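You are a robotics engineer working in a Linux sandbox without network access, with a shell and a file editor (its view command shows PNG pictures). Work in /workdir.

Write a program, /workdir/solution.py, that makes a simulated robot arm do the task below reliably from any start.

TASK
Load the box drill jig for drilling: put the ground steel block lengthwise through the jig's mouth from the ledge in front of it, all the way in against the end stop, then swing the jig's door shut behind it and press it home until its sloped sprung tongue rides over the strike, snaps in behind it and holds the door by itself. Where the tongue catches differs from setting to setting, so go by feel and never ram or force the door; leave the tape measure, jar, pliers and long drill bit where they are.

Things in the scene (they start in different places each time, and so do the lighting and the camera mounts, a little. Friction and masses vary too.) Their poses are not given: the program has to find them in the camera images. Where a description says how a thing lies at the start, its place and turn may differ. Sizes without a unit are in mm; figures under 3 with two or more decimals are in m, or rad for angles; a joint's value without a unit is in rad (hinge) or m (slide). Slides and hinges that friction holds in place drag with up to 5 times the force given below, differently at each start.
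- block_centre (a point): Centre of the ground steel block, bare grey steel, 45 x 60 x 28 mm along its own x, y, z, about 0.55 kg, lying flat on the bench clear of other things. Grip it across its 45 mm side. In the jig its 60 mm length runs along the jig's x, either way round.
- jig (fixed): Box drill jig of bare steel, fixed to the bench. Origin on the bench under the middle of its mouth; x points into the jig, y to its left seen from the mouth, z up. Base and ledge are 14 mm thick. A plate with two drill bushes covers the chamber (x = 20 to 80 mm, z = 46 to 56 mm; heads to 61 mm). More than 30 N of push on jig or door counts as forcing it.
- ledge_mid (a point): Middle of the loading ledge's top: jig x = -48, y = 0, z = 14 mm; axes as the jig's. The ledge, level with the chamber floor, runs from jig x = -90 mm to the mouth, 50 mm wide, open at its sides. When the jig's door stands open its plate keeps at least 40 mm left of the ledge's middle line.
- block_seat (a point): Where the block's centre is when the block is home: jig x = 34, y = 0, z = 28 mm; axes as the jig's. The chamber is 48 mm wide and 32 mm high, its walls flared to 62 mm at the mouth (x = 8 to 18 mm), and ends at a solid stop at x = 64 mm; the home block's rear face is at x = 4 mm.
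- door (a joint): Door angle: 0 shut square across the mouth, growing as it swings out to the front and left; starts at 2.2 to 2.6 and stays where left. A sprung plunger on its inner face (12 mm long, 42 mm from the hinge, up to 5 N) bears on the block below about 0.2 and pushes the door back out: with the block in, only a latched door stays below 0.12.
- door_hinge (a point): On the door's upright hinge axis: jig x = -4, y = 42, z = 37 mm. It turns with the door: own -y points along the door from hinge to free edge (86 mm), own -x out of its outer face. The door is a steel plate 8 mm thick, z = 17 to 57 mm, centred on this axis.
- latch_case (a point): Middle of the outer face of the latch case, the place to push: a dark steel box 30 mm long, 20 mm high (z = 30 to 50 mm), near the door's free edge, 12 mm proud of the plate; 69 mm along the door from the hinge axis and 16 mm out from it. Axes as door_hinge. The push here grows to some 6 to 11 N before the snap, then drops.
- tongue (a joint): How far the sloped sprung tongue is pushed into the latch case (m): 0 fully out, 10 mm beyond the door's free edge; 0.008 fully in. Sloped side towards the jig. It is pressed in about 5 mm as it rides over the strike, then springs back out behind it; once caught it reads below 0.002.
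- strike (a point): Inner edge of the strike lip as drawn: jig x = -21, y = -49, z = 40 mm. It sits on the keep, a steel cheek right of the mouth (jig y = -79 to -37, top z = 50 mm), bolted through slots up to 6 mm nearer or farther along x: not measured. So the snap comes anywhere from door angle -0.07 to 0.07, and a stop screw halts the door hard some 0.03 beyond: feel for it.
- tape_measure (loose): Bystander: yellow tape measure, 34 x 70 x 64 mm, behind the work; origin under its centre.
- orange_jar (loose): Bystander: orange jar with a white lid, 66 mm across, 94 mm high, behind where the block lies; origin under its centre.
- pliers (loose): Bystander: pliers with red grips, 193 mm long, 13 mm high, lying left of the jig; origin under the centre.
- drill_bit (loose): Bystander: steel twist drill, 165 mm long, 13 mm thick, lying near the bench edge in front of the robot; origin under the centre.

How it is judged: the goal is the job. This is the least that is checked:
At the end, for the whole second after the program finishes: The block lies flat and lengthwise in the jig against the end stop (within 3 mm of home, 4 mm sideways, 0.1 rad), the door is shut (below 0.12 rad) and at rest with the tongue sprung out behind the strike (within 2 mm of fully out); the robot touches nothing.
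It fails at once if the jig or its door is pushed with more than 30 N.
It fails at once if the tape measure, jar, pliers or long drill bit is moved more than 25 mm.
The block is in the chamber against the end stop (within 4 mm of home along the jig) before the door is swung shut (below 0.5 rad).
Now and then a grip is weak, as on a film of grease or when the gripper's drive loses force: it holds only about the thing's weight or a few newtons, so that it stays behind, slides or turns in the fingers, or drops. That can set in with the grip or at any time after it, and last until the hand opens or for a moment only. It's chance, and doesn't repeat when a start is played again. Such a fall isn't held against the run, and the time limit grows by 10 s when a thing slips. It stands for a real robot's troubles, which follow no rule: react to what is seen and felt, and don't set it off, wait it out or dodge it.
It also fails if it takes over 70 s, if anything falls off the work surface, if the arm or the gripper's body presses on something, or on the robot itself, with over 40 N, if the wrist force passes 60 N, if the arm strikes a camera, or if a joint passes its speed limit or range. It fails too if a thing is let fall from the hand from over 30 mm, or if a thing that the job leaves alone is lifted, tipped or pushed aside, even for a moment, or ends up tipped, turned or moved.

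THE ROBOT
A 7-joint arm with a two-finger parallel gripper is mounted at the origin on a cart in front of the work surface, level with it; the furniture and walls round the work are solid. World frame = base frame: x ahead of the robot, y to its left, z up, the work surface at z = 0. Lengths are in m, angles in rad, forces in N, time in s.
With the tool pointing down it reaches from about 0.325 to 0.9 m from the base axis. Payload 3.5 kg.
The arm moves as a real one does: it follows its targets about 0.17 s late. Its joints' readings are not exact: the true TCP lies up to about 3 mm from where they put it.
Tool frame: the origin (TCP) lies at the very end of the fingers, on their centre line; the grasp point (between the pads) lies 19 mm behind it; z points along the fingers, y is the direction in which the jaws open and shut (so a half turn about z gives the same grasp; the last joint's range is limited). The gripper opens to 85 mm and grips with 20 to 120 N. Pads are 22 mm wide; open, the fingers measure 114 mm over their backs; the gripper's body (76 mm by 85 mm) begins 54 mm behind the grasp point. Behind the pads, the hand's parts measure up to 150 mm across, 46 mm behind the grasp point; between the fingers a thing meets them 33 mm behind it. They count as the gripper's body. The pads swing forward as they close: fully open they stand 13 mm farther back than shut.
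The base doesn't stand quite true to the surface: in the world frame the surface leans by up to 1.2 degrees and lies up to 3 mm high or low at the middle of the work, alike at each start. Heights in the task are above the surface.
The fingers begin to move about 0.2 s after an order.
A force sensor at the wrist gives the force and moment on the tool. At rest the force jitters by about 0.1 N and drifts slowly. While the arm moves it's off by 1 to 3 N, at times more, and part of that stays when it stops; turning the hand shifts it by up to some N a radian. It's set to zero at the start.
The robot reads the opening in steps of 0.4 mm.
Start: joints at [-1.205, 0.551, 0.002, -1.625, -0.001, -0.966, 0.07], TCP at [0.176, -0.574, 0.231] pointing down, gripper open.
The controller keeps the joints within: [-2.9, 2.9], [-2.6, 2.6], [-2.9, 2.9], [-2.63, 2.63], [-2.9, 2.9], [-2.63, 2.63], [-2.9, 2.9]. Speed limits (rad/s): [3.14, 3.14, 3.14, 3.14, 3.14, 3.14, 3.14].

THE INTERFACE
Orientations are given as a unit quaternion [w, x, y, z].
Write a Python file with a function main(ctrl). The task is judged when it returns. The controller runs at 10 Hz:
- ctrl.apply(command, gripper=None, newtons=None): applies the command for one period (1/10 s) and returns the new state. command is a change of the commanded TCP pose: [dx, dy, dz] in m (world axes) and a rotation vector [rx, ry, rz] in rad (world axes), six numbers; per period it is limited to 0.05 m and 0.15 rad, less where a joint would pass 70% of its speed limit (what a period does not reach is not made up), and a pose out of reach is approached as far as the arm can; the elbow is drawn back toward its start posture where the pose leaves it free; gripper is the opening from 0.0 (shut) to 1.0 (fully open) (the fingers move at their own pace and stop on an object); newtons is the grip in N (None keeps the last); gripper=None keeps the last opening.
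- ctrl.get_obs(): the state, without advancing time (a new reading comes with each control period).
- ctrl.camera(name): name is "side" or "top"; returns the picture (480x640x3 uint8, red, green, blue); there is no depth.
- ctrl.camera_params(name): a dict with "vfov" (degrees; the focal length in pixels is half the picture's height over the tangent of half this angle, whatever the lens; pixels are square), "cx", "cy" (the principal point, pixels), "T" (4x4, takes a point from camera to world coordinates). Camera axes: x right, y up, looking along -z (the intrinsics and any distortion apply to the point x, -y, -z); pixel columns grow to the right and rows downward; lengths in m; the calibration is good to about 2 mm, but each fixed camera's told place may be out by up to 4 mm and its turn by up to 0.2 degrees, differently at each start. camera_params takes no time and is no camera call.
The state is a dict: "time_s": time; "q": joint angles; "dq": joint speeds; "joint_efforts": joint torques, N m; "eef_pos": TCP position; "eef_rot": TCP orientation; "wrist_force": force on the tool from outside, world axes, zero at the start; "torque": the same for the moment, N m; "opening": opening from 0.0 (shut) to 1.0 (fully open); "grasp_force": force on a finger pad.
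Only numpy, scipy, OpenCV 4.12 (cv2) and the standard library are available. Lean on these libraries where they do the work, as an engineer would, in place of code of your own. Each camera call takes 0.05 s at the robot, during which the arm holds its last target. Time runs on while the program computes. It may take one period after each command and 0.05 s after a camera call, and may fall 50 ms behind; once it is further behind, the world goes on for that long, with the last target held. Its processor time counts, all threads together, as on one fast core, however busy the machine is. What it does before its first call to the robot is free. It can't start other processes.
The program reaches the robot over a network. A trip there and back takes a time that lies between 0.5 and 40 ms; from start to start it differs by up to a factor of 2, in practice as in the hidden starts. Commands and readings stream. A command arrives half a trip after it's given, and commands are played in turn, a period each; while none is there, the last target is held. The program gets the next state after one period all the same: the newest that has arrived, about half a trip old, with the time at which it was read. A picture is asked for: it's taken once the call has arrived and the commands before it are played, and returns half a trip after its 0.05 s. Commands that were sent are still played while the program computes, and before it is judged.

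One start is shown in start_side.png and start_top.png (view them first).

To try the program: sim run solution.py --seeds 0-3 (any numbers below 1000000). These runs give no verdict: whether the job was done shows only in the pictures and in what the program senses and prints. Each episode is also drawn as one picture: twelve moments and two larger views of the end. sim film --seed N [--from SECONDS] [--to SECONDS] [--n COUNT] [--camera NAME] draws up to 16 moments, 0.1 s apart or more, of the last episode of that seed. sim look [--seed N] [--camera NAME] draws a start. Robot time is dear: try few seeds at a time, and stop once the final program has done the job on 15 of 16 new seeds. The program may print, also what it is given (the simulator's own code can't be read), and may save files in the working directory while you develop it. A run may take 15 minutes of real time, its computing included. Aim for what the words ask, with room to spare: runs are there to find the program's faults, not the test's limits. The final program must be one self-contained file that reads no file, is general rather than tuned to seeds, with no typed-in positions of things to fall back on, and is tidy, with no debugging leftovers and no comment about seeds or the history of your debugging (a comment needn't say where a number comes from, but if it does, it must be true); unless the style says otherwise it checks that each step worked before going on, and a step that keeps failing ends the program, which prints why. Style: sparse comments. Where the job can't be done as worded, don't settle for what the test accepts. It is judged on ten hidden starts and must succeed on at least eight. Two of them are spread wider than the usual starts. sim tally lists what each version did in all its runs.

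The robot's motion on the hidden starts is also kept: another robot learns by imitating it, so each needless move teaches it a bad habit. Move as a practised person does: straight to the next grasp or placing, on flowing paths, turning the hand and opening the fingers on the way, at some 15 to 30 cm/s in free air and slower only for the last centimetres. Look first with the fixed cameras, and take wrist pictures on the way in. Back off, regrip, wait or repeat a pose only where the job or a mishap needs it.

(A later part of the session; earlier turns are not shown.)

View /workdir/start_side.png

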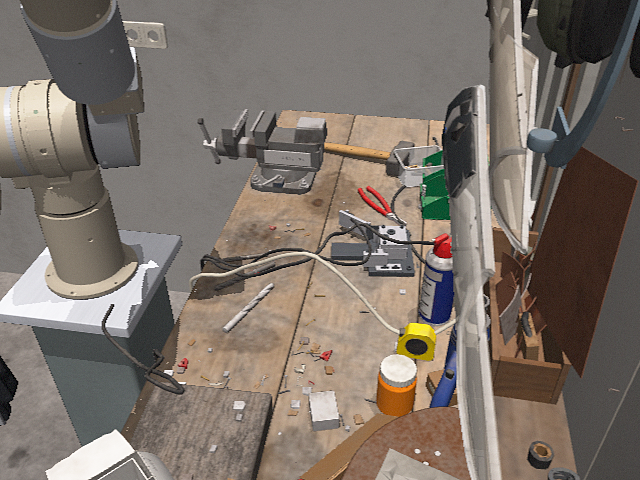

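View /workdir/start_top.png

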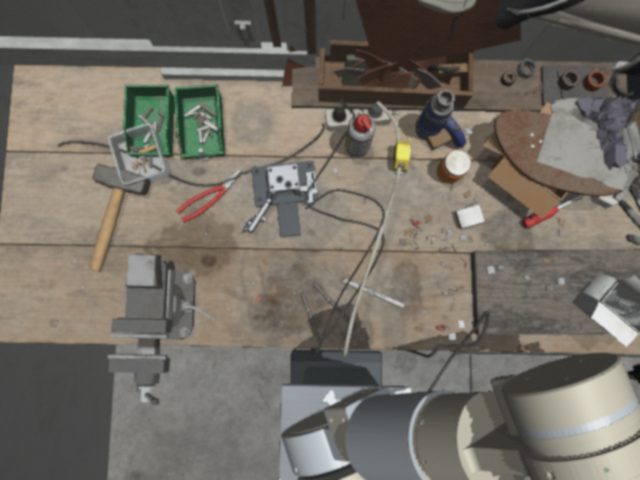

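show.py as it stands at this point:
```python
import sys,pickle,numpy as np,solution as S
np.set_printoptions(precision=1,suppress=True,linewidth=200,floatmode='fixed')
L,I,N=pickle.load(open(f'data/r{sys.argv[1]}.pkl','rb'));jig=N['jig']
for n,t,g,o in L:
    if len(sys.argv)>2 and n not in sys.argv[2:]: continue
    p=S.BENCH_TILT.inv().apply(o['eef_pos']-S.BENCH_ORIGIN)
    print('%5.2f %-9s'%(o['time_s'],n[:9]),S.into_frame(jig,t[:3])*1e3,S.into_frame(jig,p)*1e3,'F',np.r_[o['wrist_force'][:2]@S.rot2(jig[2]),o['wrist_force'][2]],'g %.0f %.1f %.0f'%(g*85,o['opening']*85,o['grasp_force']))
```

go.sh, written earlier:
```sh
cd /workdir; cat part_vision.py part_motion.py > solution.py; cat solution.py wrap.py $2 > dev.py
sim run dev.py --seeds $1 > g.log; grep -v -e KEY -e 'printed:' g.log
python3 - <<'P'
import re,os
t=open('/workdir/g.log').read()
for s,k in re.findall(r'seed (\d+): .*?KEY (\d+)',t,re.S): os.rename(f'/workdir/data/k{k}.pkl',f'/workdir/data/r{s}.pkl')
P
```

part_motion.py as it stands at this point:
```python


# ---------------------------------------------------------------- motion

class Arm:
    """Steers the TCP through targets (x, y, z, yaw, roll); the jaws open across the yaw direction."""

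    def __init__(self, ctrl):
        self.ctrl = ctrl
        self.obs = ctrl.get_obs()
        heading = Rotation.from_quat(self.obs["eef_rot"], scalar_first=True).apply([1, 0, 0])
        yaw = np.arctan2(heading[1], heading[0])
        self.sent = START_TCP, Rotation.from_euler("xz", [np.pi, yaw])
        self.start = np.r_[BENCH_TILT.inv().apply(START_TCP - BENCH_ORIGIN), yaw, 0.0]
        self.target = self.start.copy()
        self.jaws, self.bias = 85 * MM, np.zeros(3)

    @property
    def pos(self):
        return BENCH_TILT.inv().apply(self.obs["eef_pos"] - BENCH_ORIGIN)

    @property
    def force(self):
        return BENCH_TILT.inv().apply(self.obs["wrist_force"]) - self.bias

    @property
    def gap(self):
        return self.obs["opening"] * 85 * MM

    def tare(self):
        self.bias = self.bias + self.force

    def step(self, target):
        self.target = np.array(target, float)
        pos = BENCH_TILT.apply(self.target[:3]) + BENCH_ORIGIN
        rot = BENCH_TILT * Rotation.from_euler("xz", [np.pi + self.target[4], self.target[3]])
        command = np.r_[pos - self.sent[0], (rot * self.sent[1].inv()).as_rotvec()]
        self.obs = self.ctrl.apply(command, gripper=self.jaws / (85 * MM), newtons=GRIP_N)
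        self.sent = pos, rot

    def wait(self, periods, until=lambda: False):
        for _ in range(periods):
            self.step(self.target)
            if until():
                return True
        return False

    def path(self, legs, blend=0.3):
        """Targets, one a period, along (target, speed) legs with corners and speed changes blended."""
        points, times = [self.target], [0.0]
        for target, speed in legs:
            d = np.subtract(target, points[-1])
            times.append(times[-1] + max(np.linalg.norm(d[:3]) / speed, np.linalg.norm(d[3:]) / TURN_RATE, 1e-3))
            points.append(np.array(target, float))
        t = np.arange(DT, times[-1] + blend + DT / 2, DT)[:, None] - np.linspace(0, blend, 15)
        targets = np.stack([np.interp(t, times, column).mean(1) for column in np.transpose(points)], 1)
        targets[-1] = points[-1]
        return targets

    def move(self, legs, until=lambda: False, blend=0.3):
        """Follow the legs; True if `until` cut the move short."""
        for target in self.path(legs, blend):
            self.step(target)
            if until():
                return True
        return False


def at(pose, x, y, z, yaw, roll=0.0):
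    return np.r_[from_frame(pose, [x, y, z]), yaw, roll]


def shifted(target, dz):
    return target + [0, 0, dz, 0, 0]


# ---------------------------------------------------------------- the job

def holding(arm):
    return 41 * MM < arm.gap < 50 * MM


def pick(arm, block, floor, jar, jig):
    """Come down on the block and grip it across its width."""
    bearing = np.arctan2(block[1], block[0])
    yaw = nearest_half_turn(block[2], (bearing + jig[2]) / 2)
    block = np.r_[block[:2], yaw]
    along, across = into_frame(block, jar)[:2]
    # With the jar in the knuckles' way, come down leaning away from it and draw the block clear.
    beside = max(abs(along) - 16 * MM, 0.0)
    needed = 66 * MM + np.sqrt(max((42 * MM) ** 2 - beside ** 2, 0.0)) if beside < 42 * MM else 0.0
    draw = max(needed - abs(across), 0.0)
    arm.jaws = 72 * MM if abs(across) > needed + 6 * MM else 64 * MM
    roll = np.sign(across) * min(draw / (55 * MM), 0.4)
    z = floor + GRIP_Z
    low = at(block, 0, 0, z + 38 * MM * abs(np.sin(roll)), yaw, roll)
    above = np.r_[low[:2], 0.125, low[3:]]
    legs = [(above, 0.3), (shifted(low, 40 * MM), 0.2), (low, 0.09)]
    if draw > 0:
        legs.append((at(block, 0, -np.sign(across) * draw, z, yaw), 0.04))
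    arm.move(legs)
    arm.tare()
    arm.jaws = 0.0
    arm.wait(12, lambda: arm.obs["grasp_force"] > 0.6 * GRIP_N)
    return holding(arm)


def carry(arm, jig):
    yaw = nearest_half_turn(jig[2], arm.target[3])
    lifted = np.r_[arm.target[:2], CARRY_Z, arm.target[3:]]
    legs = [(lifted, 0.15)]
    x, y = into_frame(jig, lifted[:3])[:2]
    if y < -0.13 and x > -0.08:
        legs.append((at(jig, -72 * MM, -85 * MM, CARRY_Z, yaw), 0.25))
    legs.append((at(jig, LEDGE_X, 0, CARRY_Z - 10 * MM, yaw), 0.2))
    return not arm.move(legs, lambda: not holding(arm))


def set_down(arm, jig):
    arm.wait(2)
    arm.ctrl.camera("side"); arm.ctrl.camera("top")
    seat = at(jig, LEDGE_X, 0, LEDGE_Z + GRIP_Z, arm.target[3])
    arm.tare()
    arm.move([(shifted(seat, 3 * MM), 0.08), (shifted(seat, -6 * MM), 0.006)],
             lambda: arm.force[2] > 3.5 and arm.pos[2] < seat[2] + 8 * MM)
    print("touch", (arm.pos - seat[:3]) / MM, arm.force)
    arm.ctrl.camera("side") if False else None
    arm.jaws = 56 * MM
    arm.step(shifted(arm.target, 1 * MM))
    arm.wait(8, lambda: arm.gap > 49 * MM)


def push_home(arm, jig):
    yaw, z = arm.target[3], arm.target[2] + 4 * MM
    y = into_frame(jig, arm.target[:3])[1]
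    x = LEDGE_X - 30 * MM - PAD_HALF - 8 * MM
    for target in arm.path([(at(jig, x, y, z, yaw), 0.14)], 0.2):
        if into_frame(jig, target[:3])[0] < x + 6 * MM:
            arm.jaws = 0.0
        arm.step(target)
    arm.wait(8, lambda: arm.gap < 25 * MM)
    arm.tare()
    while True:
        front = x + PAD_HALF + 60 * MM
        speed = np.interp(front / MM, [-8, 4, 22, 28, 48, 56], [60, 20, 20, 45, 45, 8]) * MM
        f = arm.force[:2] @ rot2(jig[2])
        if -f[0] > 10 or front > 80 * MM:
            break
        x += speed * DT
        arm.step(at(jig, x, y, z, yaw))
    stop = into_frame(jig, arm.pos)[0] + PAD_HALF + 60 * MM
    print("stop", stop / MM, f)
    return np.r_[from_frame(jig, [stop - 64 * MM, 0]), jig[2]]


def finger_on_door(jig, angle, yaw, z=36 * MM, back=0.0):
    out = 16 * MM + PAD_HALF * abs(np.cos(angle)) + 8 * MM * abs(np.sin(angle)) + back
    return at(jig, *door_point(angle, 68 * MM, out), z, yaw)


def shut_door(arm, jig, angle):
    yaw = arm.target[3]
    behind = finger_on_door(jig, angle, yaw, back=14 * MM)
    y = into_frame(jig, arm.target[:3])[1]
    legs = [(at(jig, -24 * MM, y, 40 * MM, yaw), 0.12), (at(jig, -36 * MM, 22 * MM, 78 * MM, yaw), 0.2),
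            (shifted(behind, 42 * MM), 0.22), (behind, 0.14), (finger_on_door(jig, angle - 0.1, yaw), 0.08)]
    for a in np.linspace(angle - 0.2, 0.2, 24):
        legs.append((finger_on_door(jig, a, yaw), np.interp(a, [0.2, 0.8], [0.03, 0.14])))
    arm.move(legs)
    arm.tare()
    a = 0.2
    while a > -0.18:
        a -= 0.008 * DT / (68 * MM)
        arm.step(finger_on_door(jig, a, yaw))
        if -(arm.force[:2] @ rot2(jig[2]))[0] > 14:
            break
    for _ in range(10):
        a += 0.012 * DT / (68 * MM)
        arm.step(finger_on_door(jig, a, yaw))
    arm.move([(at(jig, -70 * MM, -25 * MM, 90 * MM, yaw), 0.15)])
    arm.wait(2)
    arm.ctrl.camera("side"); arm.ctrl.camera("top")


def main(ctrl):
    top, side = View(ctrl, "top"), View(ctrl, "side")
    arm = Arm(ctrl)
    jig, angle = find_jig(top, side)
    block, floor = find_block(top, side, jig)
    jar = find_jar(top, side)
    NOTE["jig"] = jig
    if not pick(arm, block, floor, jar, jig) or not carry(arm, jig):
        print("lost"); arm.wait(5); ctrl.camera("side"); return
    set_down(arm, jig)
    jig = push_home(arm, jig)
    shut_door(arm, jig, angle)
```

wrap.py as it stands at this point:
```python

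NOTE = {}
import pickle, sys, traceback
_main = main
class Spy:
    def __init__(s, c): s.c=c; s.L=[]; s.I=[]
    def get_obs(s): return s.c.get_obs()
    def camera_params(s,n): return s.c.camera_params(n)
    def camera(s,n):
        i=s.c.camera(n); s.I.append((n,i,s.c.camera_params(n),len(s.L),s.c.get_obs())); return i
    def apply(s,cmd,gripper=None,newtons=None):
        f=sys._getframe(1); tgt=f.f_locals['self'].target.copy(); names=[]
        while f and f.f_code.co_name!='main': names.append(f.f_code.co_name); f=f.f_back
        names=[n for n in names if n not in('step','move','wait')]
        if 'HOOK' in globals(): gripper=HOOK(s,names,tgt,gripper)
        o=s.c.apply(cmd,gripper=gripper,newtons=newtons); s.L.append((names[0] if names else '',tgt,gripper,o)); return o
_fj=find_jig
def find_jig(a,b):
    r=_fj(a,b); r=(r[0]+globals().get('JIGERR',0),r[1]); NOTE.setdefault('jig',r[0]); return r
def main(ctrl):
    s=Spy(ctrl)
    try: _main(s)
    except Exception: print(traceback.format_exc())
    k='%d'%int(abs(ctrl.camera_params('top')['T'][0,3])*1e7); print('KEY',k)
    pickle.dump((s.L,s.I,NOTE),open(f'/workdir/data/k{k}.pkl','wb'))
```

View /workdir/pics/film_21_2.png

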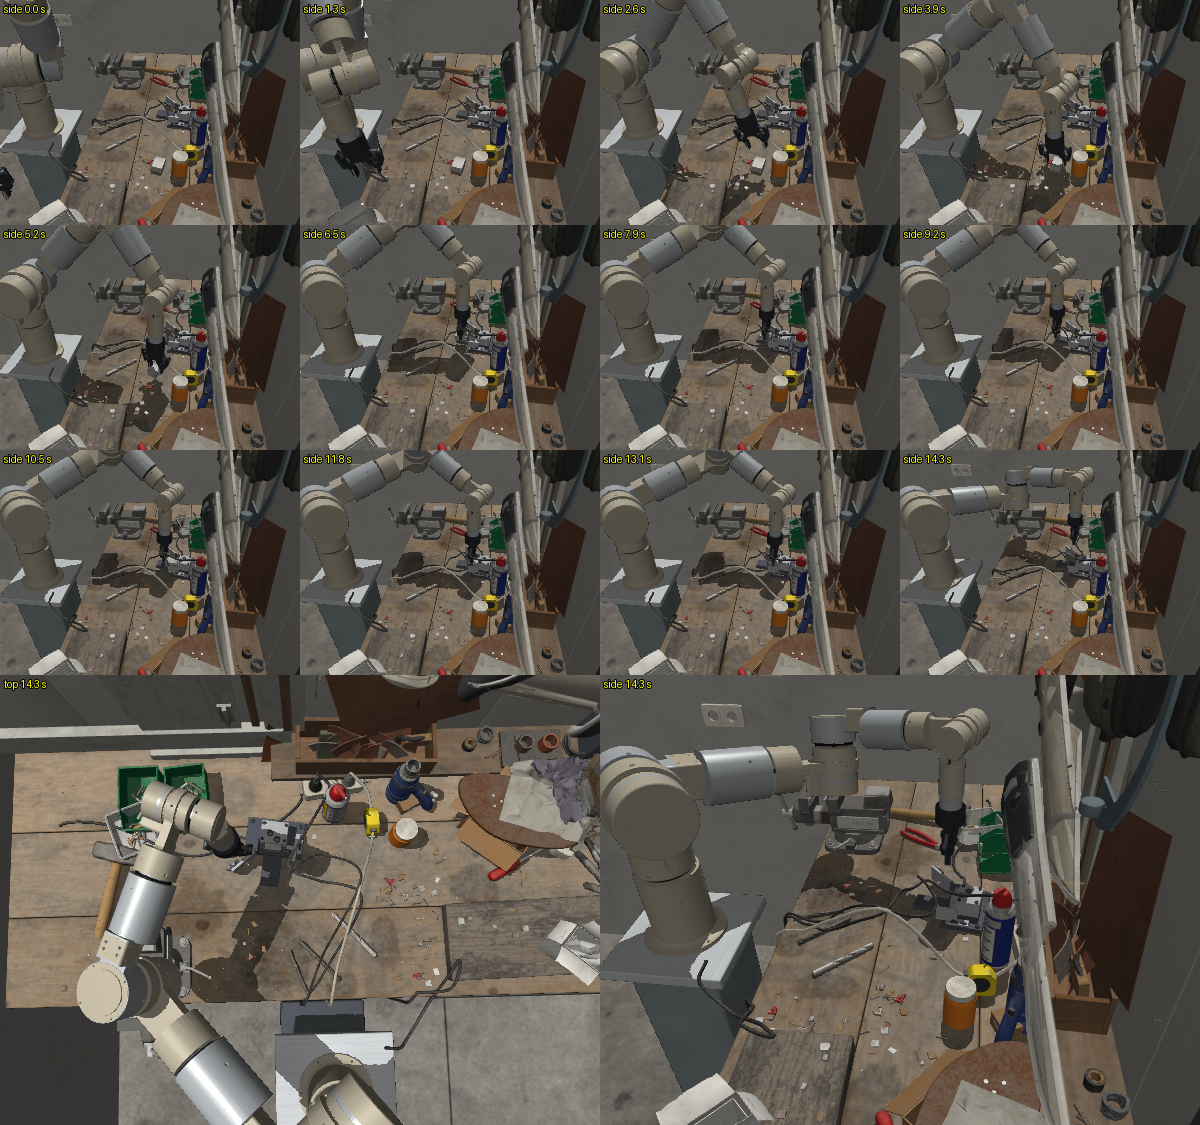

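```bash
cd /workdir; ls data | grep -v '^g'; python3 - <<'E'
import pickle,numpy as np
np.set_printoptions(precision=2,suppress=True,linewidth=200)
L,I=pickle.load(open('data/probe.pkl','rb'))
for p,q,o in L[:30:2]+L[30::6]: print('%.2f'%o['time_s'],p,o['q'])
E
```

```text
probe.pkl
0.10 [ 0.18 -0.57  0.23] [-1.2   0.56  0.   -1.62  0.   -0.97  0.07]
0.30 [ 0.19 -0.56  0.22] [-1.2   0.55  0.   -1.64 -0.   -0.96  0.06]
0.50 [ 0.21 -0.53  0.22] [-1.17  0.53  0.01 -1.68 -0.01 -0.94  0.03]
0.70 [ 0.24 -0.5   0.22] [-1.13  0.49  0.03 -1.74 -0.02 -0.91 -0.02]
0.90 [ 0.27 -0.45  0.22] [-1.07  0.46  0.05 -1.81 -0.03 -0.87 -0.07]
1.10 [ 0.3  -0.41  0.21] [-1.    0.43  0.08 -1.87 -0.04 -0.84 -0.13]
1.30 [ 0.33 -0.37  0.21] [-0.92  0.4   0.1  -1.93 -0.05 -0.81 -0.19]
1.50 [ 0.36 -0.33  0.21] [-0.84  0.38  0.13 -1.98 -0.07 -0.78 -0.23]
1.70 [ 0.39 -0.29  0.2 ] [-0.76  0.37  0.16 -2.   -0.08 -0.77 -0.28]
1.90 [ 0.41 -0.27  0.2 ] [-0.69  0.36  0.18 -2.02 -0.09 -0.76 -0.31]
2.10 [ 0.42 -0.25  0.2 ] [-0.63  0.37  0.19 -2.02 -0.09 -0.75 -0.34]
2.30 [ 0.42 -0.25  0.2 ] [-0.6   0.37  0.18 -2.02 -0.09 -0.75 -0.36]
2.50 [ 0.42 -0.25  0.19] [-0.58  0.39  0.16 -2.01 -0.08 -0.74 -0.37]
2.70 [ 0.42 -0.25  0.16] [-0.56  0.41  0.14 -2.02 -0.08 -0.7  -0.37]
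2.90 [ 0.42 -0.25  0.14] [-0.54  0.45  0.11 -2.04 -0.08 -0.65 -0.38]
3.10 [ 0.42 -0.25  0.11] [-0.52  0.5   0.09 -2.05 -0.07 -0.58 -0.38]
3.70 [ 0.42 -0.25  0.07] [-0.49  0.59  0.05 -2.06 -0.05 -0.48 -0.41]
4.30 [ 0.42 -0.25  0.01] [-0.47  0.74  0.01 -2.07 -0.02 -0.32 -0.44]
4.90 [ 0.42 -0.25  0.01] [-0.46  0.75 -0.   -2.06  0.01 -0.32 -0.47]
5.50 [ 0.42 -0.25  0.01] [-0.45  0.77 -0.01 -2.06  0.04 -0.31 -0.49]
6.10 [ 0.42 -0.25  0.  ] [-0.44  0.78 -0.02 -2.05  0.06 -0.3  -0.51]
6.70 [ 0.42 -0.25 -0.  ] [-0.44  0.79 -0.03 -2.05  0.08 -0.3  -0.53]
7.30 [ 0.42 -0.25 -0.01] [-0.43  0.8  -0.03 -2.04  0.09 -0.29 -0.55]
7.90 [ 0.42 -0.25 -0.01] [-0.43  0.81 -0.04 -2.04  0.11 -0.28 -0.56]
8.60 [ 0.42 -0.25  0.04] [-0.42  0.78 -0.05 -2.04  0.12 -0.32 -0.57]
9.20 [ 0.45 -0.23  0.09] [-0.38  0.63 -0.08 -2.    0.1  -0.51 -0.53]
9.80 [ 0.6  -0.13  0.09] [-0.16  0.73 -0.07 -1.76  0.08 -0.65 -0.28]
10.40 [ 0.65 -0.1   0.07] [-0.07  0.81 -0.04 -1.56  0.04 -0.77 -0.12]
11.00 [ 0.65 -0.1   0.01] [-0.08  0.91 -0.02 -1.57  0.02 -0.65 -0.11]
11.60 [ 0.65 -0.1   0.01] [-0.09  0.91 -0.01 -1.58  0.01 -0.64 -0.1 ]
12.20 [ 0.65 -0.1   0.01] [-0.09  0.92 -0.   -1.58  0.   -0.64 -0.09]
12.80 [ 0.65 -0.1   0.  ] [-0.09  0.92  0.   -1.58 -0.   -0.63 -0.09]
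13.40 [ 0.65 -0.1  -0.  ] [-0.09  0.93  0.01 -1.59 -0.01 -0.62 -0.08]
14.00 [ 0.65 -0.1  -0.01] [-0.1   0.93  0.01 -1.59 -0.01 -0.61 -0.08]
14.60 [ 0.65 -0.1  -0.01] [-0.1   0.94  0.01 -1.59 -0.02 -0.61 -0.08]
15.30 [ 0.65 -0.1   0.06] [-0.1   0.88  0.01 -1.59 -0.02 -0.66 -0.08]
15.90 [ 0.61 -0.05  0.09] [-0.06  0.77  0.   -1.63 -0.   -0.73 -0.06]
16.50 [0.49 0.07 0.09] [ 0.21  0.65 -0.07 -1.95  0.07 -0.54  0.09]
17.10 [0.46 0.1  0.06] [ 0.37  0.63 -0.09 -2.06  0.12 -0.45  0.19]
17.70 [0.46 0.1  0.01] [ 0.35  0.76 -0.07 -2.08  0.14 -0.3   0.17]
18.30 [0.46 0.1  0.01] [ 0.35  0.76 -0.07 -2.08  0.15 -0.3   0.16]
18.90 [0.46 0.1  0.01] [ 0.35  0.77 -0.07 -2.08  0.15 -0.29  0.16]
19.50 [0.46 0.1  0.  ] [ 0.35  0.78 -0.07 -2.08  0.16 -0.28  0.15]
20.10 [ 0.46  0.1  -0.  ] [ 0.35  0.79 -0.07 -2.08  0.16 -0.27  0.15]
20.70 [ 0.46  0.1  -0.01] [ 0.35  0.8  -0.06 -2.08  0.17 -0.26  0.14]
21.41 [0.46 0.1  0.06] [ 0.36  0.73 -0.08 -2.07  0.16 -0.34  0.15]
22.01 [0.48 0.15 0.09] [ 0.42  0.63 -0.12 -2.02  0.14 -0.5   0.21]
22.61 [0.52 0.27 0.09] [ 0.59  0.72 -0.11 -1.8   0.11 -0.63  0.42]
23.21 [0.53 0.3  0.06] [ 0.63  0.77 -0.08 -1.69  0.08 -0.68  0.52]
23.81 [0.53 0.3  0.01] [ 0.62  0.87 -0.06 -1.71  0.07 -0.56  0.53]
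24.41 [0.53 0.3  0.01] [ 0.62  0.87 -0.05 -1.71  0.06 -0.55  0.54]
25.01 [0.53 0.3  0.01] [ 0.61  0.88 -0.04 -1.71  0.05 -0.55  0.54]
25.61 [0.53 0.3  0.  ] [ 0.61  0.88 -0.04 -1.72  0.04 -0.54  0.55]
26.21 [ 0.53  0.3  -0.  ] [ 0.61  0.89 -0.03 -1.72  0.04 -0.53  0.55]
26.91 [0.53 0.3  0.  ] [ 0.6   0.89 -0.03 -1.72  0.03 -0.53  0.56]
```

```bash
cd /workdir; sed -i 's/    yaw = nearest_half_turn(jig\[2\], arm.target\[3\])/    yaw = jig[2]/' part_motion.py; sed -i 's/except Exception: print/except BaseException: print/' wrap.py; bash go.sh 2; python3 show.py 2
```

```text
seed 2: ran (22.64 s, 0.13 s of it while the program computed)
  peaks (forces smoothed over 0.04 s; joint_speed as a share of its limit): {'wrist_N': 22.9, 'joint_speed': 0.27}
    touch [0.78998242 0.44858488 0.58921612] [-1.91954983 -0.24254609 10.08464895]
    stop 61.4501569328109 [-11.4512863    1.91875771]
seed 2 drawn, picture: /workdir/pics/film_22_2.png
1 run
 0.33 pick      [-363.1 -779.7  237.8] [-366.0 -782.3  233.9] F [ 0.1 -0.2 -0.4] g 64 85.0 0
 0.43 pick      [-353.7 -768.4  234.9] [-365.1 -780.7  234.7] F [-0.8 -1.2 -0.4] g 64 85.0 0
 0.53 pick      [-338.4 -750.2  230.2] [-357.7 -773.3  233.8] F [-0.2 -0.8  0.1] g 64 72.8 0
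 0.63 pick      [-319.5 -727.6  224.3] [-344.5 -758.1  231.0] F [-1.9  0.5 -0.0] g 64 64.1 0
 0.73 pick      [-300.7 -705.0  218.4] [-327.8 -738.6  226.7] F [ 0.2 -1.0 -0.0] g 64 64.1 0
 0.83 pick      [-281.8 -682.5  212.6] [-309.3 -716.8  221.4] F [ 0.4 -0.7  0.4] g 64 64.1 0
 0.93 pick      [-262.9 -659.9  206.7] [-290.5 -694.4  215.8] F [-0.4 -0.9  0.0] g 64 64.1 0
 1.03 pick      [-244.0 -637.3  200.8] [-271.7 -671.9  210.1] F [ 0.2 -0.0  0.6] g 64 64.1 0
 1.13 pick      [-225.2 -614.7  195.0] [-252.8 -649.3  204.3] F [ 0.3 -1.3  1.4] g 64 64.1 0
 1.23 pick      [-206.3 -592.2  189.1] [-234.0 -626.7  198.5] F [-0.6 -1.5  0.3] g 64 64.1 0
 1.33 pick      [-187.4 -569.6  183.2] [-215.2 -604.1  192.7] F [ 0.5 -1.5 -2.0] g 64 64.1 0
 1.43 pick      [-168.6 -547.0  177.4] [-196.4 -581.5  187.0] F [ 0.6 -0.5 -2.1] g 64 64.1 0
 1.53 pick      [-149.7 -524.5  171.5] [-177.3 -559.0  181.8] F [ 0.5  0.6 -2.2] g 64 64.1 0
 1.63 pick      [-130.8 -501.9  165.6] [-158.6 -536.4  176.0] F [ 0.7 -0.4 -0.9] g 64 64.1 0
 1.73 pick      [-111.9 -479.3  159.8] [-139.7 -513.8  170.1] F [ 0.1 -1.0 -0.7] g 64 64.1 0
 1.83 pick      [ -93.1 -456.7  153.9] [-120.9 -491.1  164.2] F [ 1.1 -0.1 -0.7] g 64 64.1 0
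 1.93 pick      [ -74.2 -434.2  148.0] [-102.2 -468.5  158.3] F [-2.3 -0.8 -0.2] g 64 64.1 0
 2.03 pick      [ -55.3 -411.6  142.2] [ -83.7 -445.7  152.2] F [-0.3  0.3  0.0] g 64 64.1 0
 2.13 pick      [ -36.5 -389.0  136.3] [ -65.6 -422.8  145.9] F [-0.3  0.5 -0.5] g 64 64.1 0
 2.23 pick      [ -18.9 -368.1  129.4] [ -46.8 -400.2  139.9] F [-0.7  0.6 -0.5] g 64 64.1 0
 2.33 pick      [  -7.0 -353.8  118.3] [ -28.8 -378.2  133.3] F [ 0.6  1.0 -0.4] g 64 64.1 0
 2.43 pick      [  -0.9 -346.5  102.9] [ -14.1 -359.9  124.0] F [-0.6  0.5  1.0] g 64 64.1 0
 2.53 pick      [  -0.1 -345.6   83.6] [  -5.0 -348.4  110.8] F [0.4 0.5 1.0] g 64 64.1 0
 2.63 pick      [  -0.1 -345.6   66.2] [  -0.4 -344.7   94.5] F [ 0.4 -1.2  0.7] g 64 64.1 0
 2.73 pick      [  -0.1 -345.6   52.2] [   0.4 -342.4   76.5] F [ 0.8  1.0 -1.6] g 64 64.1 0
 2.83 pick      [  -0.1 -345.6   41.7] [   0.4 -342.5   60.7] F [-1.2  0.3 -1.2] g 64 64.1 0
 2.93 pick      [  -0.1 -345.6   32.7] [   0.4 -342.9   48.2] F [-0.6  0.7 -0.5] g 64 64.1 0
 3.03 pick      [  -0.5 -345.6   24.4] [   0.1 -344.0   38.4] F [ 0.1 -0.5  0.5] g 64 64.1 0
 3.13 pick      [  -1.8 -345.5   18.1] [  -0.7 -344.7   29.8] F [ 0.3 -0.4  0.5] g 64 64.1 0
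 3.23 pick      [  -4.2 -345.3   14.0] [  -2.1 -344.5   22.1] F [ 0.4 -1.7 -0.5] g 64 64.1 0
 3.33 pick      [  -7.4 -345.2   11.6] [  -3.6 -344.6   16.8] F [ 0.5 -0.9  0.2] g 64 64.1 0
 3.43 pick      [ -10.7 -345.0    9.3] [  -5.8 -344.0   13.0] F [-0.5  0.2  0.1] g 64 64.1 0
 3.53 pick      [ -14.0 -344.8    7.1] [  -8.1 -343.3   10.2] F [1.1 0.2 0.4] g 64 64.1 0
 3.63 pick      [ -16.5 -344.7    5.4] [  -9.6 -343.1    8.1] F [ 1.4 -0.9  1.9] g 64 64.1 1
 3.73 pick      [ -18.1 -344.6    4.3] [ -12.5 -342.9    5.8] F [ 0.9 -1.0  0.9] g 64 64.1 1
 3.83 pick      [ -18.5 -344.6    4.0] [ -14.7 -342.9    4.1] F [ 0.8 -0.2  1.5] g 64 64.1 1
 3.93 pick      [ -18.5 -344.6    4.0] [ -16.4 -343.5    3.5] F [1.6 0.3 1.0] g 0 64.1 1
 4.03 pick      [ -18.5 -344.6    4.0] [ -18.1 -343.8    3.8] F [ 1.2 -0.3  0.0] g 0 64.1 0
 4.13 pick      [ -18.5 -344.6    4.0] [ -18.3 -344.0    3.9] F [ 0.7 -0.6  1.1] g 0 50.8 1
 4.23 pick      [ -18.5 -344.6    4.0] [ -18.1 -344.0    4.6] F [-0.9  0.1 -2.9] g 0 43.6 65
 4.33 carry     [ -18.5 -344.6    6.9] [ -18.6 -343.8    4.3] F [ 1.3 -0.3 -1.3] g 0 43.6 66
 4.43 carry     [ -18.5 -344.6   14.4] [ -20.0 -343.7    4.9] F [-0.2 -0.2 -6.0] g 0 43.6 65
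 4.53 carry     [ -18.5 -344.6   26.5] [ -20.1 -343.8   10.3] F [-1.1 -0.2 -5.5] g 0 43.6 65
 4.63 carry     [ -19.0 -342.3   39.6] [ -19.3 -344.0   20.6] F [-0.3 -0.6 -4.6] g 0 43.6 65
 4.73 carry     [ -20.6 -334.6   48.0] [ -18.6 -343.3   33.3] F [ 1.3 -0.9 -3.5] g 0 43.6 65
 4.83 carry     [ -23.3 -321.5   51.8] [ -19.2 -339.2   44.1] F [ 0.9 -0.6 -4.1] g 0 43.6 65
 4.93 carry     [ -26.9 -304.2   52.0] [ -21.6 -328.0   49.9] F [-0.4 -1.0 -5.1] g 0 43.6 65
 5.03 carry     [ -30.5 -286.6   52.0] [ -25.3 -312.9   52.2] F [-1.0 -0.6 -6.2] g 0 43.6 65
 5.13 carry     [ -34.1 -269.1   52.0] [ -28.8 -296.0   52.9] F [-0.3 -1.4 -5.7] g 0 43.6 65
 5.23 carry     [ -37.7 -251.5   52.0] [ -32.4 -278.7   53.1] F [ 0.5  0.4 -6.1] g 0 43.6 65
 5.33 carry     [ -41.3 -233.9   52.0] [ -36.0 -261.3   53.2] F [ 0.1  0.4 -6.3] g 0 43.6 65
 5.43 carry     [ -44.9 -216.4   52.0] [ -39.6 -243.9   53.3] F [-0.5  0.9 -4.8] g 0 43.6 65
 5.53 carry     [ -48.6 -198.8   52.0] [ -43.1 -226.4   53.4] F [-1.6  0.3 -4.8] g 0 43.6 65
 5.63 carry     [ -52.2 -181.3   52.0] [ -46.7 -209.0   53.5] F [-0.3  0.7 -5.0] g 0 43.6 65
 5.73 carry     [ -55.8 -163.7   52.0] [ -50.2 -191.5   53.5] F [ 1.3 -0.7 -4.8] g 0 43.6 65
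 5.83 carry     [ -59.4 -146.2   52.0] [ -53.8 -174.0   53.6] F [ 0.5  1.3 -5.0] g 0 43.6 65
 5.93 carry     [ -63.0 -128.6   52.0] [ -57.4 -156.5   53.6] F [-0.4 -1.9 -6.5] g 0 43.6 65
 6.03 carry     [ -66.6 -111.1   52.0] [ -60.9 -139.1   53.6] F [-1.5  1.3 -3.3] g 0 43.6 65
 6.13 carry     [-68.5 -93.2  51.6] [ -64.5 -121.6   53.7] F [-0.4  0.2 -5.2] g 0 43.6 65
 6.23 carry     [-67.5 -74.8  50.4] [ -66.6 -103.8   53.5] F [-0.3  0.3 -5.0] g 0 43.6 65
 6.33 carry     [-63.8 -56.0  48.6] [-67.7 -86.1  53.2] F [-1.3  1.2 -5.2] g 0 43.6 65
 6.43 carry     [-58.4 -36.9  46.3] [-64.5 -67.1  51.6] F [ 0.4  0.9 -5.4] g 0 43.6 65
 6.53 carry     [-53.4 -19.1  44.2] [-60.1 -47.4  48.6] F [ 2.5  0.1 -5.2] g 0 43.6 65
 6.63 carry     [-50.0  -7.0  42.8] [-56.1 -27.8  45.5] F [-1.2  0.4 -5.6] g 0 43.6 65
 6.73 carry     [-48.0   0.0  42.0] [-52.4 -13.2  43.4] F [ 1.5  2.3 -5.9] g 0 43.6 65
 6.83 set_down  [-48.0   0.0  42.0] [-49.9  -4.3  42.3] F [ 0.9  1.7 -4.8] g 0 43.6 65
 6.93 set_down  [-48.0   0.0  42.0] [-48.9  -1.0  42.0] F [ 0.0  1.3 -4.8] g 0 43.6 65
 7.14 set_down  [-48.0   0.0  40.5] [-47.9  -0.6  42.6] F [ 0.4  0.9 -4.6] g 0 43.6 65
 7.24 set_down  [-48.0   0.0  36.5] [-48.0  -0.5  41.8] F [-0.2  0.3 -4.3] g 0 43.6 65
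 7.34 set_down  [-48.0   0.0  30.3] [-47.8  -0.2  38.9] F [-0.9  0.8 -4.8] g 0 43.6 65
 7.44 set_down  [-48.0   0.0  24.5] [-47.9   0.1  33.7] F [ 0.1  0.2 -4.6] g 0 43.6 65
 7.54 set_down  [-48.0   0.0  21.1] [-48.5   0.2  27.6] F [-0.1  0.9 -5.2] g 0 43.6 65
 7.64 set_down  [-48.0   0.0  19.9] [-48.7   0.2  23.0] F [ 0.1  0.6 -5.2] g 0 43.6 65
 7.74 set_down  [-48.0   0.0  19.3] [-48.5   0.3  20.8] F [-0.2  0.6 -5.6] g 0 43.6 65
 7.84 set_down  [-48.0   0.0  18.7] [-48.0   0.4  20.2] F [-0.5  0.3 -5.4] g 0 43.6 65
 7.94 set_down  [-48.0   0.0  18.1] [-47.8   0.5  19.7] F [-0.1  0.6 -5.2] g 0 43.6 65
 8.04 set_down  [-48.0   0.0  17.5] [-47.9   0.5  19.0] F [-0.1  1.0 -5.0] g 0 43.6 65
 8.14 set_down  [-48.0   0.0  16.9] [-47.6   0.5  18.6] F [ 0.1  0.9 -2.9] g 0 43.6 65
 8.24 set_down  [-48.0   0.0  16.3] [-47.3   0.6  18.6] F [-1.8  0.7  5.3] g 0 43.6 66
 8.34 set_down  [-48.0   0.0  17.3] [-47.0   0.6  18.6] F [-2.6  0.4 10.6] g 56 43.6 67
 8.44 set_down  [-48.0   0.0  17.3] [-47.0   0.6  18.6] F [-1.7  0.0  6.8] g 56 43.6 67
 8.54 set_down  [-48.0   0.0  17.3] [-47.4   0.6  17.8] F [-0.1  0.7 -0.1] g 56 55.5 0
 8.64 push_home [-51.7  -0.0  17.6] [-47.6   0.6  17.7] F [ 0.7  0.3 -0.2] g 56 55.8 0
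 8.74 push_home [-62.0  -0.0  18.4] [-49.5   0.5  17.6] F [ 1.6  1.0 -0.6] g 56 55.8 0
 8.84 push_home [-75.9   0.0  19.6] [-57.6   0.1  17.4] F [-0.3 -0.1  0.5] g 56 55.8 0
 8.94 push_home [-88.8   0.0  20.6] [-69.4   0.4  18.9] F [-0.5  0.7 -0.4] g 56 55.8 0
 9.04 push_home [-95.9  -0.0  21.2] [-81.8   0.9  20.6] F [-0.6  0.4  0.3] g 0 55.8 0
 9.14 push_home [-97.0  -0.0  21.3] [-91.0   1.2  21.8] F [ 0.0  0.1 -0.2] g 0 55.8 0
 9.24 push_home [-97.0  -0.0  21.3] [-94.8   1.1  22.1] F [-0.1  1.0 -0.4] g 0 42.9 0
 9.34 push_home [-97.0  -0.0  21.3] [-95.9   0.7  21.8] F [ 0.0  0.8 -0.1] g 0 27.7 0
 9.44 push_home [-97.0  -0.0  21.3] [-96.1   0.5  22.1] F [0.4 0.7 0.1] g 0 13.0 0
 9.54 push_home [-91.0   0.0  21.3] [-96.6   0.2  21.8] F [-0.4  0.3 -0.4] g 0 0.4 0
 9.64 push_home [-85.0   0.0  21.3] [-93.6   0.8  21.7] F [ 0.3 -0.1  0.1] g 0 0.0 0
 9.74 push_home [-79.0  -0.0  21.3] [-88.0   1.2  21.6] F [ 0.6  0.6 -0.4] g 0 0.0 0
 9.84 push_home [-73.0  -0.0  21.3] [-82.8   0.5  21.3] F [-1.1  0.8  0.6] g 0 0.0 1
 9.94 push_home [-69.0   0.0  21.3] [-76.5  -0.0  21.3] F [-0.7 -0.1 -0.8] g 0 0.0 0
10.04 push_home [-66.3  -0.0  21.3] [-71.6  -0.3  21.3] F [-0.8  1.1  0.4] g 0 0.0 0
10.14 push_home [-64.3   0.0  21.3] [-68.3  -0.3  21.3] F [-0.6  0.7 -0.9] g 0 0.0 0
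10.24 push_home [-62.3  -0.0  21.3] [-65.9   0.2  21.4] F [-0.9 -0.0 -0.5] g 0 0.0 0
10.34 push_home [-60.3  -0.0  21.3] [-63.9   0.8  21.4] F [-0.8  0.5 -0.6] g 0 0.0 0
10.44 push_home [-58.3   0.0  21.3] [-61.9   1.2  21.4] F [-0.8  0.7 -0.7] g 0 0.0 0
10.54 push_home [-56.3   0.0  21.3] [-59.7   0.9  21.5] F [-0.9  0.9 -1.0] g 0 0.0 0
10.64 push_home [-54.3  -0.0  21.3] [-57.6   0.7  21.5] F [-0.5  0.9 -1.2] g 0 0.0 0
10.74 push_home [-52.3   0.0  21.3] [-55.6   0.6  21.5] F [-0.6  1.0 -0.8] g 0 0.0 0
10.84 push_home [-50.3   0.0  21.3] [-53.6   0.5  21.5] F [-0.9  0.3 -0.8] g 0 0.0 0
10.94 push_home [-48.3   0.0  21.3] [-51.5   0.4  21.5] F [-0.9  0.5 -0.7] g 0 0.0 0
11.04 push_home [-46.1   0.0  21.3] [-49.5   0.4  21.5] F [-0.8  0.7 -0.5] g 0 0.0 0
11.14 push_home [-42.8   0.0  21.3] [-47.4   0.4  21.6] F [-1.1  0.8 -1.0] g 0 0.0 0
11.24 push_home [-38.3  -0.0  21.3] [-44.5   0.4  21.6] F [-1.1  0.4 -0.5] g 0 0.0 0
11.34 push_home [-33.8  -0.0  21.3] [-40.6   0.1  21.6] F [-1.3  0.8 -1.0] g 0 0.0 0
11.44 push_home [-29.3  -0.0  21.3] [-36.1  -0.4  21.7] F [-0.6  0.6 -0.5] g 0 0.0 0
11.54 push_home [-24.8  -0.0  21.3] [-31.7  -0.4  21.6] F [-0.7  0.1  0.5] g 0 0.0 0
11.64 push_home [-20.3  -0.0  21.3] [-27.3   0.0  21.6] F [-1.2  0.8  0.4] g 0 0.0 0
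11.74 push_home [-17.1   0.0  21.3] [-22.8   0.2  21.6] F [-0.9  1.1  1.3] g 0 0.0 0
11.84 push_home [-15.3   0.0  21.3] [-19.1   0.2  21.5] F [-0.5  0.3  0.9] g 0 0.0 0
11.94 push_home [-14.4   0.0  21.3] [-16.7   0.2  21.5] F [-0.6  0.5  1.3] g 0 0.0 0
12.04 push_home [-13.6  -0.0  21.3] [-15.3   0.3  21.5] F [-0.8  0.5  0.2] g 0 0.0 0
12.14 push_home [-12.8   0.0  21.3] [-14.4   0.4  21.5] F [-0.8  0.7 -0.6] g 0 0.0 0
12.24 push_home [-12.0  -0.0  21.3] [-13.5   0.5  21.5] F [-0.4  0.5 -0.8] g 0 0.0 0
12.34 push_home [-11.2  -0.0  21.3] [-12.6   0.7  21.5] F [-0.6  0.6 -0.8] g 0 0.0 0
12.44 push_home [-10.4  -0.0  21.3] [-11.7   0.8  21.5] F [-0.5  0.5 -0.8] g 0 0.0 0
12.54 push_home [-9.6 -0.0 21.3] [-11.0   0.9  21.5] F [-0.8  0.5 -0.6] g 0 0.0 0
12.64 push_home [-8.8 -0.0 21.3] [-10.2   1.0  21.5] F [-1.0  0.4 -0.3] g 0 0.0 0
12.74 push_home [-8.0  0.0 21.3] [-9.6  0.9 21.5] F [-2.2  1.5  0.5] g 0 0.0 1
12.84 push_home [-7.2 -0.0 21.3] [-9.6  0.9 21.5] F [-4.3  2.0  2.9] g 0 -0.0 2
12.94 push_home [-6.4  0.0 21.3] [-9.5  0.9 21.5] F [-7.2  2.1  5.2] g 0 -0.0 4
13.04 push_home [-5.6 -0.0 21.3] [-9.5  0.9 21.5] F [-9.2  2.4  7.3] g 0 -0.0 5
13.14 push_home [-4.8 -0.0 21.3] [-9.5  0.9 21.5] F [-11.0   2.5   9.2] g 0 -0.0 6
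13.24 shut_door [-6.5  0.0 22.8] [-9.6  0.9 21.5] F [-12.4   2.4   9.9] g 0 -0.0 6
13.34 shut_door [-11.0   0.0  26.7] [-9.6  0.9 21.6] F [-9.0  3.3  3.0] g 0 -0.0 5
13.44 shut_door [-18.1   0.8  33.7] [-9.6 -0.4 23.5] F [-0.3  0.8 -1.5] g 0 -0.0 0
13.54 shut_door [-25.8   4.4  44.9] [-13.4  -0.9  30.2] F [-0.1  0.6 -0.6] g 0 0.0 0
13.64 shut_door [-32.0  11.4  58.3] [-20.9   2.6  39.9] F [ 0.3 -0.2  0.2] g 0 0.0 0
13.74 shut_door [-35.2  24.3  69.8] [-27.4   8.7  52.6] F [-0.6 -1.2 -1.3] g 0 0.0 0
13.84 shut_door [-35.8  41.3  76.4] [-31.9  18.8  64.9] F [-0.4 -1.0  0.3] g 0 0.0 0
13.94 shut_door [-34.1  62.0  78.0] [-33.8  33.6  73.4] F [-0.2  1.0  0.7] g 0 0.0 0
14.04 shut_door [-31.6  83.9  78.0] [-33.3  51.7  77.7] F [-0.6 -0.0  0.5] g 0 0.0 0
14.14 shut_door [-29.5 102.6  76.0] [-32.1  72.9  78.2] F [0.8 1.2 0.7] g 0 0.0 0
14.24 shut_door [-28.2 114.5  69.6] [-30.5  92.8  76.7] F [-0.7  1.0  0.1] g 0 0.0 0
14.34 shut_door [-27.6 119.6  58.9] [-29.1 108.1  72.2] F [ 0.6  2.1 -0.8] g 0 0.0 0
14.44 shut_door [-28.5 119.1  47.0] [-28.9 115.8  63.6] F [0.2 0.7 1.1] g 0 0.0 0
14.54 shut_door [-31.2 116.7  39.4] [-29.1 117.7  52.6] F [-1.1  0.1 -1.0] g 0 0.0 0
14.64 shut_door [-35.9 112.7  36.1] [-30.6 117.1  43.5] F [-0.3  1.7  0.2] g 0 0.0 0
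14.74 shut_door [-43.2 106.7  36.0] [-34.4 114.3  38.2] F [0.2 1.0 0.3] g 0 0.0 0
14.84 shut_door [-51.6  99.2  36.0] [-39.6 109.7  36.4] F [-0.2  1.6 -0.1] g 0 -0.0 0
14.94 shut_door [-60.5  89.7  36.0] [-47.0 103.5  36.7] F [-0.2  0.3 -0.6] g 0 -0.0 0
15.04 shut_door [-68.2  78.3  36.0] [-55.1  95.2  37.1] F [0.5 0.2 0.1] g 0 -0.0 0
15.14 shut_door [-74.0  65.7  36.0] [-63.5  86.1  37.3] F [0.6 1.9 0.6] g 0 -0.0 0
15.24 shut_door [-77.5  52.3  36.0] [-70.0  74.5  37.6] F [-0.9  1.8 -0.1] g 0 -0.0 0
15.34 shut_door [-78.7  38.6  36.0] [-74.6  61.9  37.7] F [0.0 2.3 0.9] g 0 -0.0 0
15.44 shut_door [-77.3  25.2  36.0] [-77.0  48.1  37.5] F [0.2 1.9 0.6] g 0 -0.0 0
15.54 shut_door [-73.9  13.3  36.0] [-77.1  33.8  37.0] F [-0.6  1.3 -0.5] g 0 -0.0 0
15.64 shut_door [-69.3   3.6  36.0] [-74.8  20.7  36.7] F [-0.1  1.2  0.5] g 0 -0.0 0
15.74 shut_door [-64.5  -3.6  36.0] [-71.0   9.4  36.5] F [0.1 1.7 0.8] g 0 -0.0 0
15.84 shut_door [-60.1  -8.7  36.0] [-66.8   0.2  36.6] F [-0.5  0.9  0.4] g 0 -0.0 0
15.94 shut_door [-56.3 -12.4  36.0] [-62.2  -5.6  36.8] F [0.8 1.8 0.5] g 0 -0.0 0
16.04 shut_door [-53.1 -15.1  36.0] [-58.3  -9.6  36.6] F [-0.1  0.8  0.4] g 0 -0.0 0
16.14 shut_door [-50.5 -17.1  36.0] [-55.1 -12.9  36.3] F [-1.0  1.1  0.0] g 0 -0.0 0
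16.24 shut_door [-48.9 -18.3  36.0] [-52.3 -15.2  36.2] F [0.3 0.8 0.2] g 0 -0.0 0
16.34 shut_door [-48.0 -18.9  36.0] [-50.1 -16.9  36.2] F [0.2 0.8 0.4] g 0 -0.0 0
16.44 shut_door [-47.9 -19.0  36.0] [-48.8 -17.8  36.2] F [-0.2  1.1 -0.3] g 0 -0.0 0
16.54 shut_door [-47.1 -19.5  36.0] [-48.3 -18.1  36.2] F [-0.4  0.6 -0.1] g 0 -0.0 0
16.64 shut_door [-46.3 -20.0  36.0] [-47.8 -18.4  36.2] F [-0.4  0.7 -0.2] g 0 0.0 0
16.74 shut_door [-45.5 -20.5  36.0] [-46.9 -18.7  36.2] F [-0.5  0.4  0.3] g 0 0.0 0
16.84 shut_door [-44.7 -20.9  36.0] [-46.2 -19.1  36.2] F [-0.9  1.0  0.3] g 0 -0.0 0
16.94 shut_door [-43.9 -21.4  36.0] [-45.3 -19.5  36.2] F [-0.7  1.5  0.3] g 0 -0.0 0
17.04 shut_door [-43.0 -21.8  36.0] [-44.5 -20.2  36.2] F [-0.7  1.6 -0.0] g 0 -0.0 0
17.14 shut_door [-42.2 -22.3  36.0] [-43.6 -20.9  36.2] F [-0.9  1.9 -0.2] g 0 -0.0 0
17.24 shut_door [-41.4 -22.7  36.0] [-42.8 -21.4  36.2] F [-1.1  2.0 -0.1] g 0 -0.0 1
17.34 shut_door [-40.5 -23.1  36.0] [-42.0 -21.9  36.3] F [-1.2  2.3 -0.1] g 0 -0.0 1
17.44 shut_door [-39.7 -23.5  36.0] [-41.1 -22.3  36.3] F [-1.3  1.9 -0.7] g 0 -0.0 1
17.54 shut_door [-38.8 -23.9  36.0] [-40.3 -22.7  36.3] F [-1.3  2.6 -0.1] g 0 -0.0 1
17.64 shut_door [-38.0 -24.3  36.0] [-40.1 -22.8  36.2] F [-3.4  3.0  1.5] g 0 -0.0 2
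17.74 shut_door [-37.1 -24.6  36.0] [-39.1 -23.1  36.2] F [-3.4  3.0  1.2] g 0 -0.0 2
17.84 shut_door [-36.2 -25.0  36.0] [-38.3 -23.4  36.2] F [-4.0  4.3  2.0] g 0 -0.0 2
17.94 shut_door [-35.3 -25.3  36.0] [-37.3 -23.7  36.2] F [-4.4  4.4  2.0] g 0 -0.0 2
18.04 shut_door [-34.4 -25.7  36.0] [-35.8 -24.3  36.2] F [-2.2  2.4  0.4] g 0 -0.0 1
18.14 shut_door [-33.5 -26.0  36.0] [-35.0 -25.3  36.2] F [-2.3  3.1  0.2] g 0 -0.0 1
18.24 shut_door [-32.8 -26.3  36.0] [-33.9 -25.6  36.2] F [-0.9  2.4 -0.1] g 0 -0.0 1
18.34 shut_door [-32.1 -26.6  36.0] [-33.0 -26.4  36.4] F [-1.7  2.2  0.4] g 0 0.0 1
18.44 shut_door [-31.4 -26.9  36.0] [-32.7 -26.5  36.4] F [-2.5  2.4  1.5] g 0 0.0 1
18.54 shut_door [-30.7 -27.2  36.0] [-32.0 -26.7  36.4] F [-2.7  2.4  0.9] g 0 0.0 1
18.64 shut_door [-30.0 -27.5  36.0] [-31.2 -26.9  36.4] F [-2.7  2.8  1.3] g 0 0.0 1
18.74 shut_door [-29.2 -27.8  36.0] [-30.7 -27.0  36.3] F [-3.8  3.9  2.2] g 0 0.0 2
18.84 shut_door [-28.5 -28.0  36.0] [-30.7 -27.1  36.3] F [-6.0  4.8  3.8] g 0 0.0 3
18.94 shut_door [-27.7 -28.3  36.0] [-30.7 -27.1  36.3] F [-7.9  5.6  5.5] g 0 0.0 4
19.04 shut_door [-27.0 -28.6  36.0] [-30.6 -27.1  36.3] F [-9.7  6.0  7.3] g 0 0.0 5
19.14 shut_door [-26.2 -28.8  36.0] [-30.6 -27.1  36.3] F [-11.5   6.6   9.1] g 0 0.0 6
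19.24 shut_door [-25.5 -29.0  36.0] [-30.6 -27.2  36.3] F [-13.4   7.1  11.1] g 0 0.0 7
19.34 shut_door [-24.7 -29.3  36.0] [-30.6 -27.2  36.3] F [-15.0   7.9  12.7] g 0 0.0 7
19.44 shut_door [-25.9 -28.9  36.0] [-30.6 -27.2  36.2] F [-16.4   8.5  14.4] g 0 0.0 8
19.54 shut_door [-27.0 -28.6  36.0] [-30.6 -27.2  36.2] F [-16.4   8.6  14.3] g 0 0.0 8
19.64 shut_door [-28.1 -28.2  36.0] [-30.6 -27.3  36.0] F [-13.2   6.4  10.6] g 0 0.0 7
19.74 shut_door [-29.2 -27.8  36.0] [-30.6 -27.6  35.5] F [-10.7   5.0   8.4] g 0 0.0 5
19.84 shut_door [-30.3 -27.4  36.0] [-30.7 -27.6  35.6] F [-8.0  4.0  5.7] g 0 0.0 4
19.94 shut_door [-31.4 -26.9  36.0] [-30.7 -27.5  35.6] F [-5.4  3.4  2.8] g 0 0.0 3
20.04 shut_door [-32.5 -26.5  36.0] [-30.8 -27.5  35.6] F [-3.0  2.2  0.7] g 0 0.0 1
20.14 shut_door [-33.5 -26.0  36.0] [-31.3 -27.3  35.7] F [-1.5  2.0 -1.3] g 0 0.0 1
20.24 shut_door [-34.9 -25.5  36.0] [-32.9 -26.9  35.8] F [-1.9  0.8 -2.0] g 0 0.0 1
20.34 shut_door [-36.2 -25.0  36.0] [-33.1 -26.3  36.4] F [ 0.0 -0.0 -0.2] g 0 -0.0 0
20.44 shut_door [-37.8 -25.0  38.4] [-34.3 -25.1  36.8] F [0.1 1.0 0.2] g 0 0.0 0
20.54 shut_door [-42.0 -25.0  44.6] [-36.6 -24.7  37.8] F [ 0.2  0.9 -1.0] g 0 0.0 0
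20.64 shut_door [-48.8 -25.0  54.7] [-39.8 -24.8  42.0] F [ 0.2  1.6 -0.4] g 0 0.0 0
20.74 shut_door [-57.1 -25.0  67.1] [-45.5 -24.8  50.2] F [0.6 1.4 0.1] g 0 0.0 0
20.84 shut_door [-64.8 -25.0  78.4] [-52.6 -24.6  61.6] F [-0.5  0.3 -0.1] g 0 0.0 0
20.94 shut_door [-69.8 -25.0  86.0] [-59.7 -24.2  73.6] F [-0.3 -0.3  0.3] g 0 0.0 0
21.04 shut_door [-72.5 -25.0  90.0] [-65.6 -24.0  82.9] F [-0.5  1.8  1.5] g 0 0.0 0
21.14 shut_door [-72.5 -25.0  90.0] [-69.7 -24.1  88.3] F [-0.7  0.3  0.2] g 0 0.0 0
21.24 shut_door [-72.5 -25.0  90.0] [-71.4 -24.3  89.9] F [-0.6  1.2  0.1] g 0 0.0 0
```

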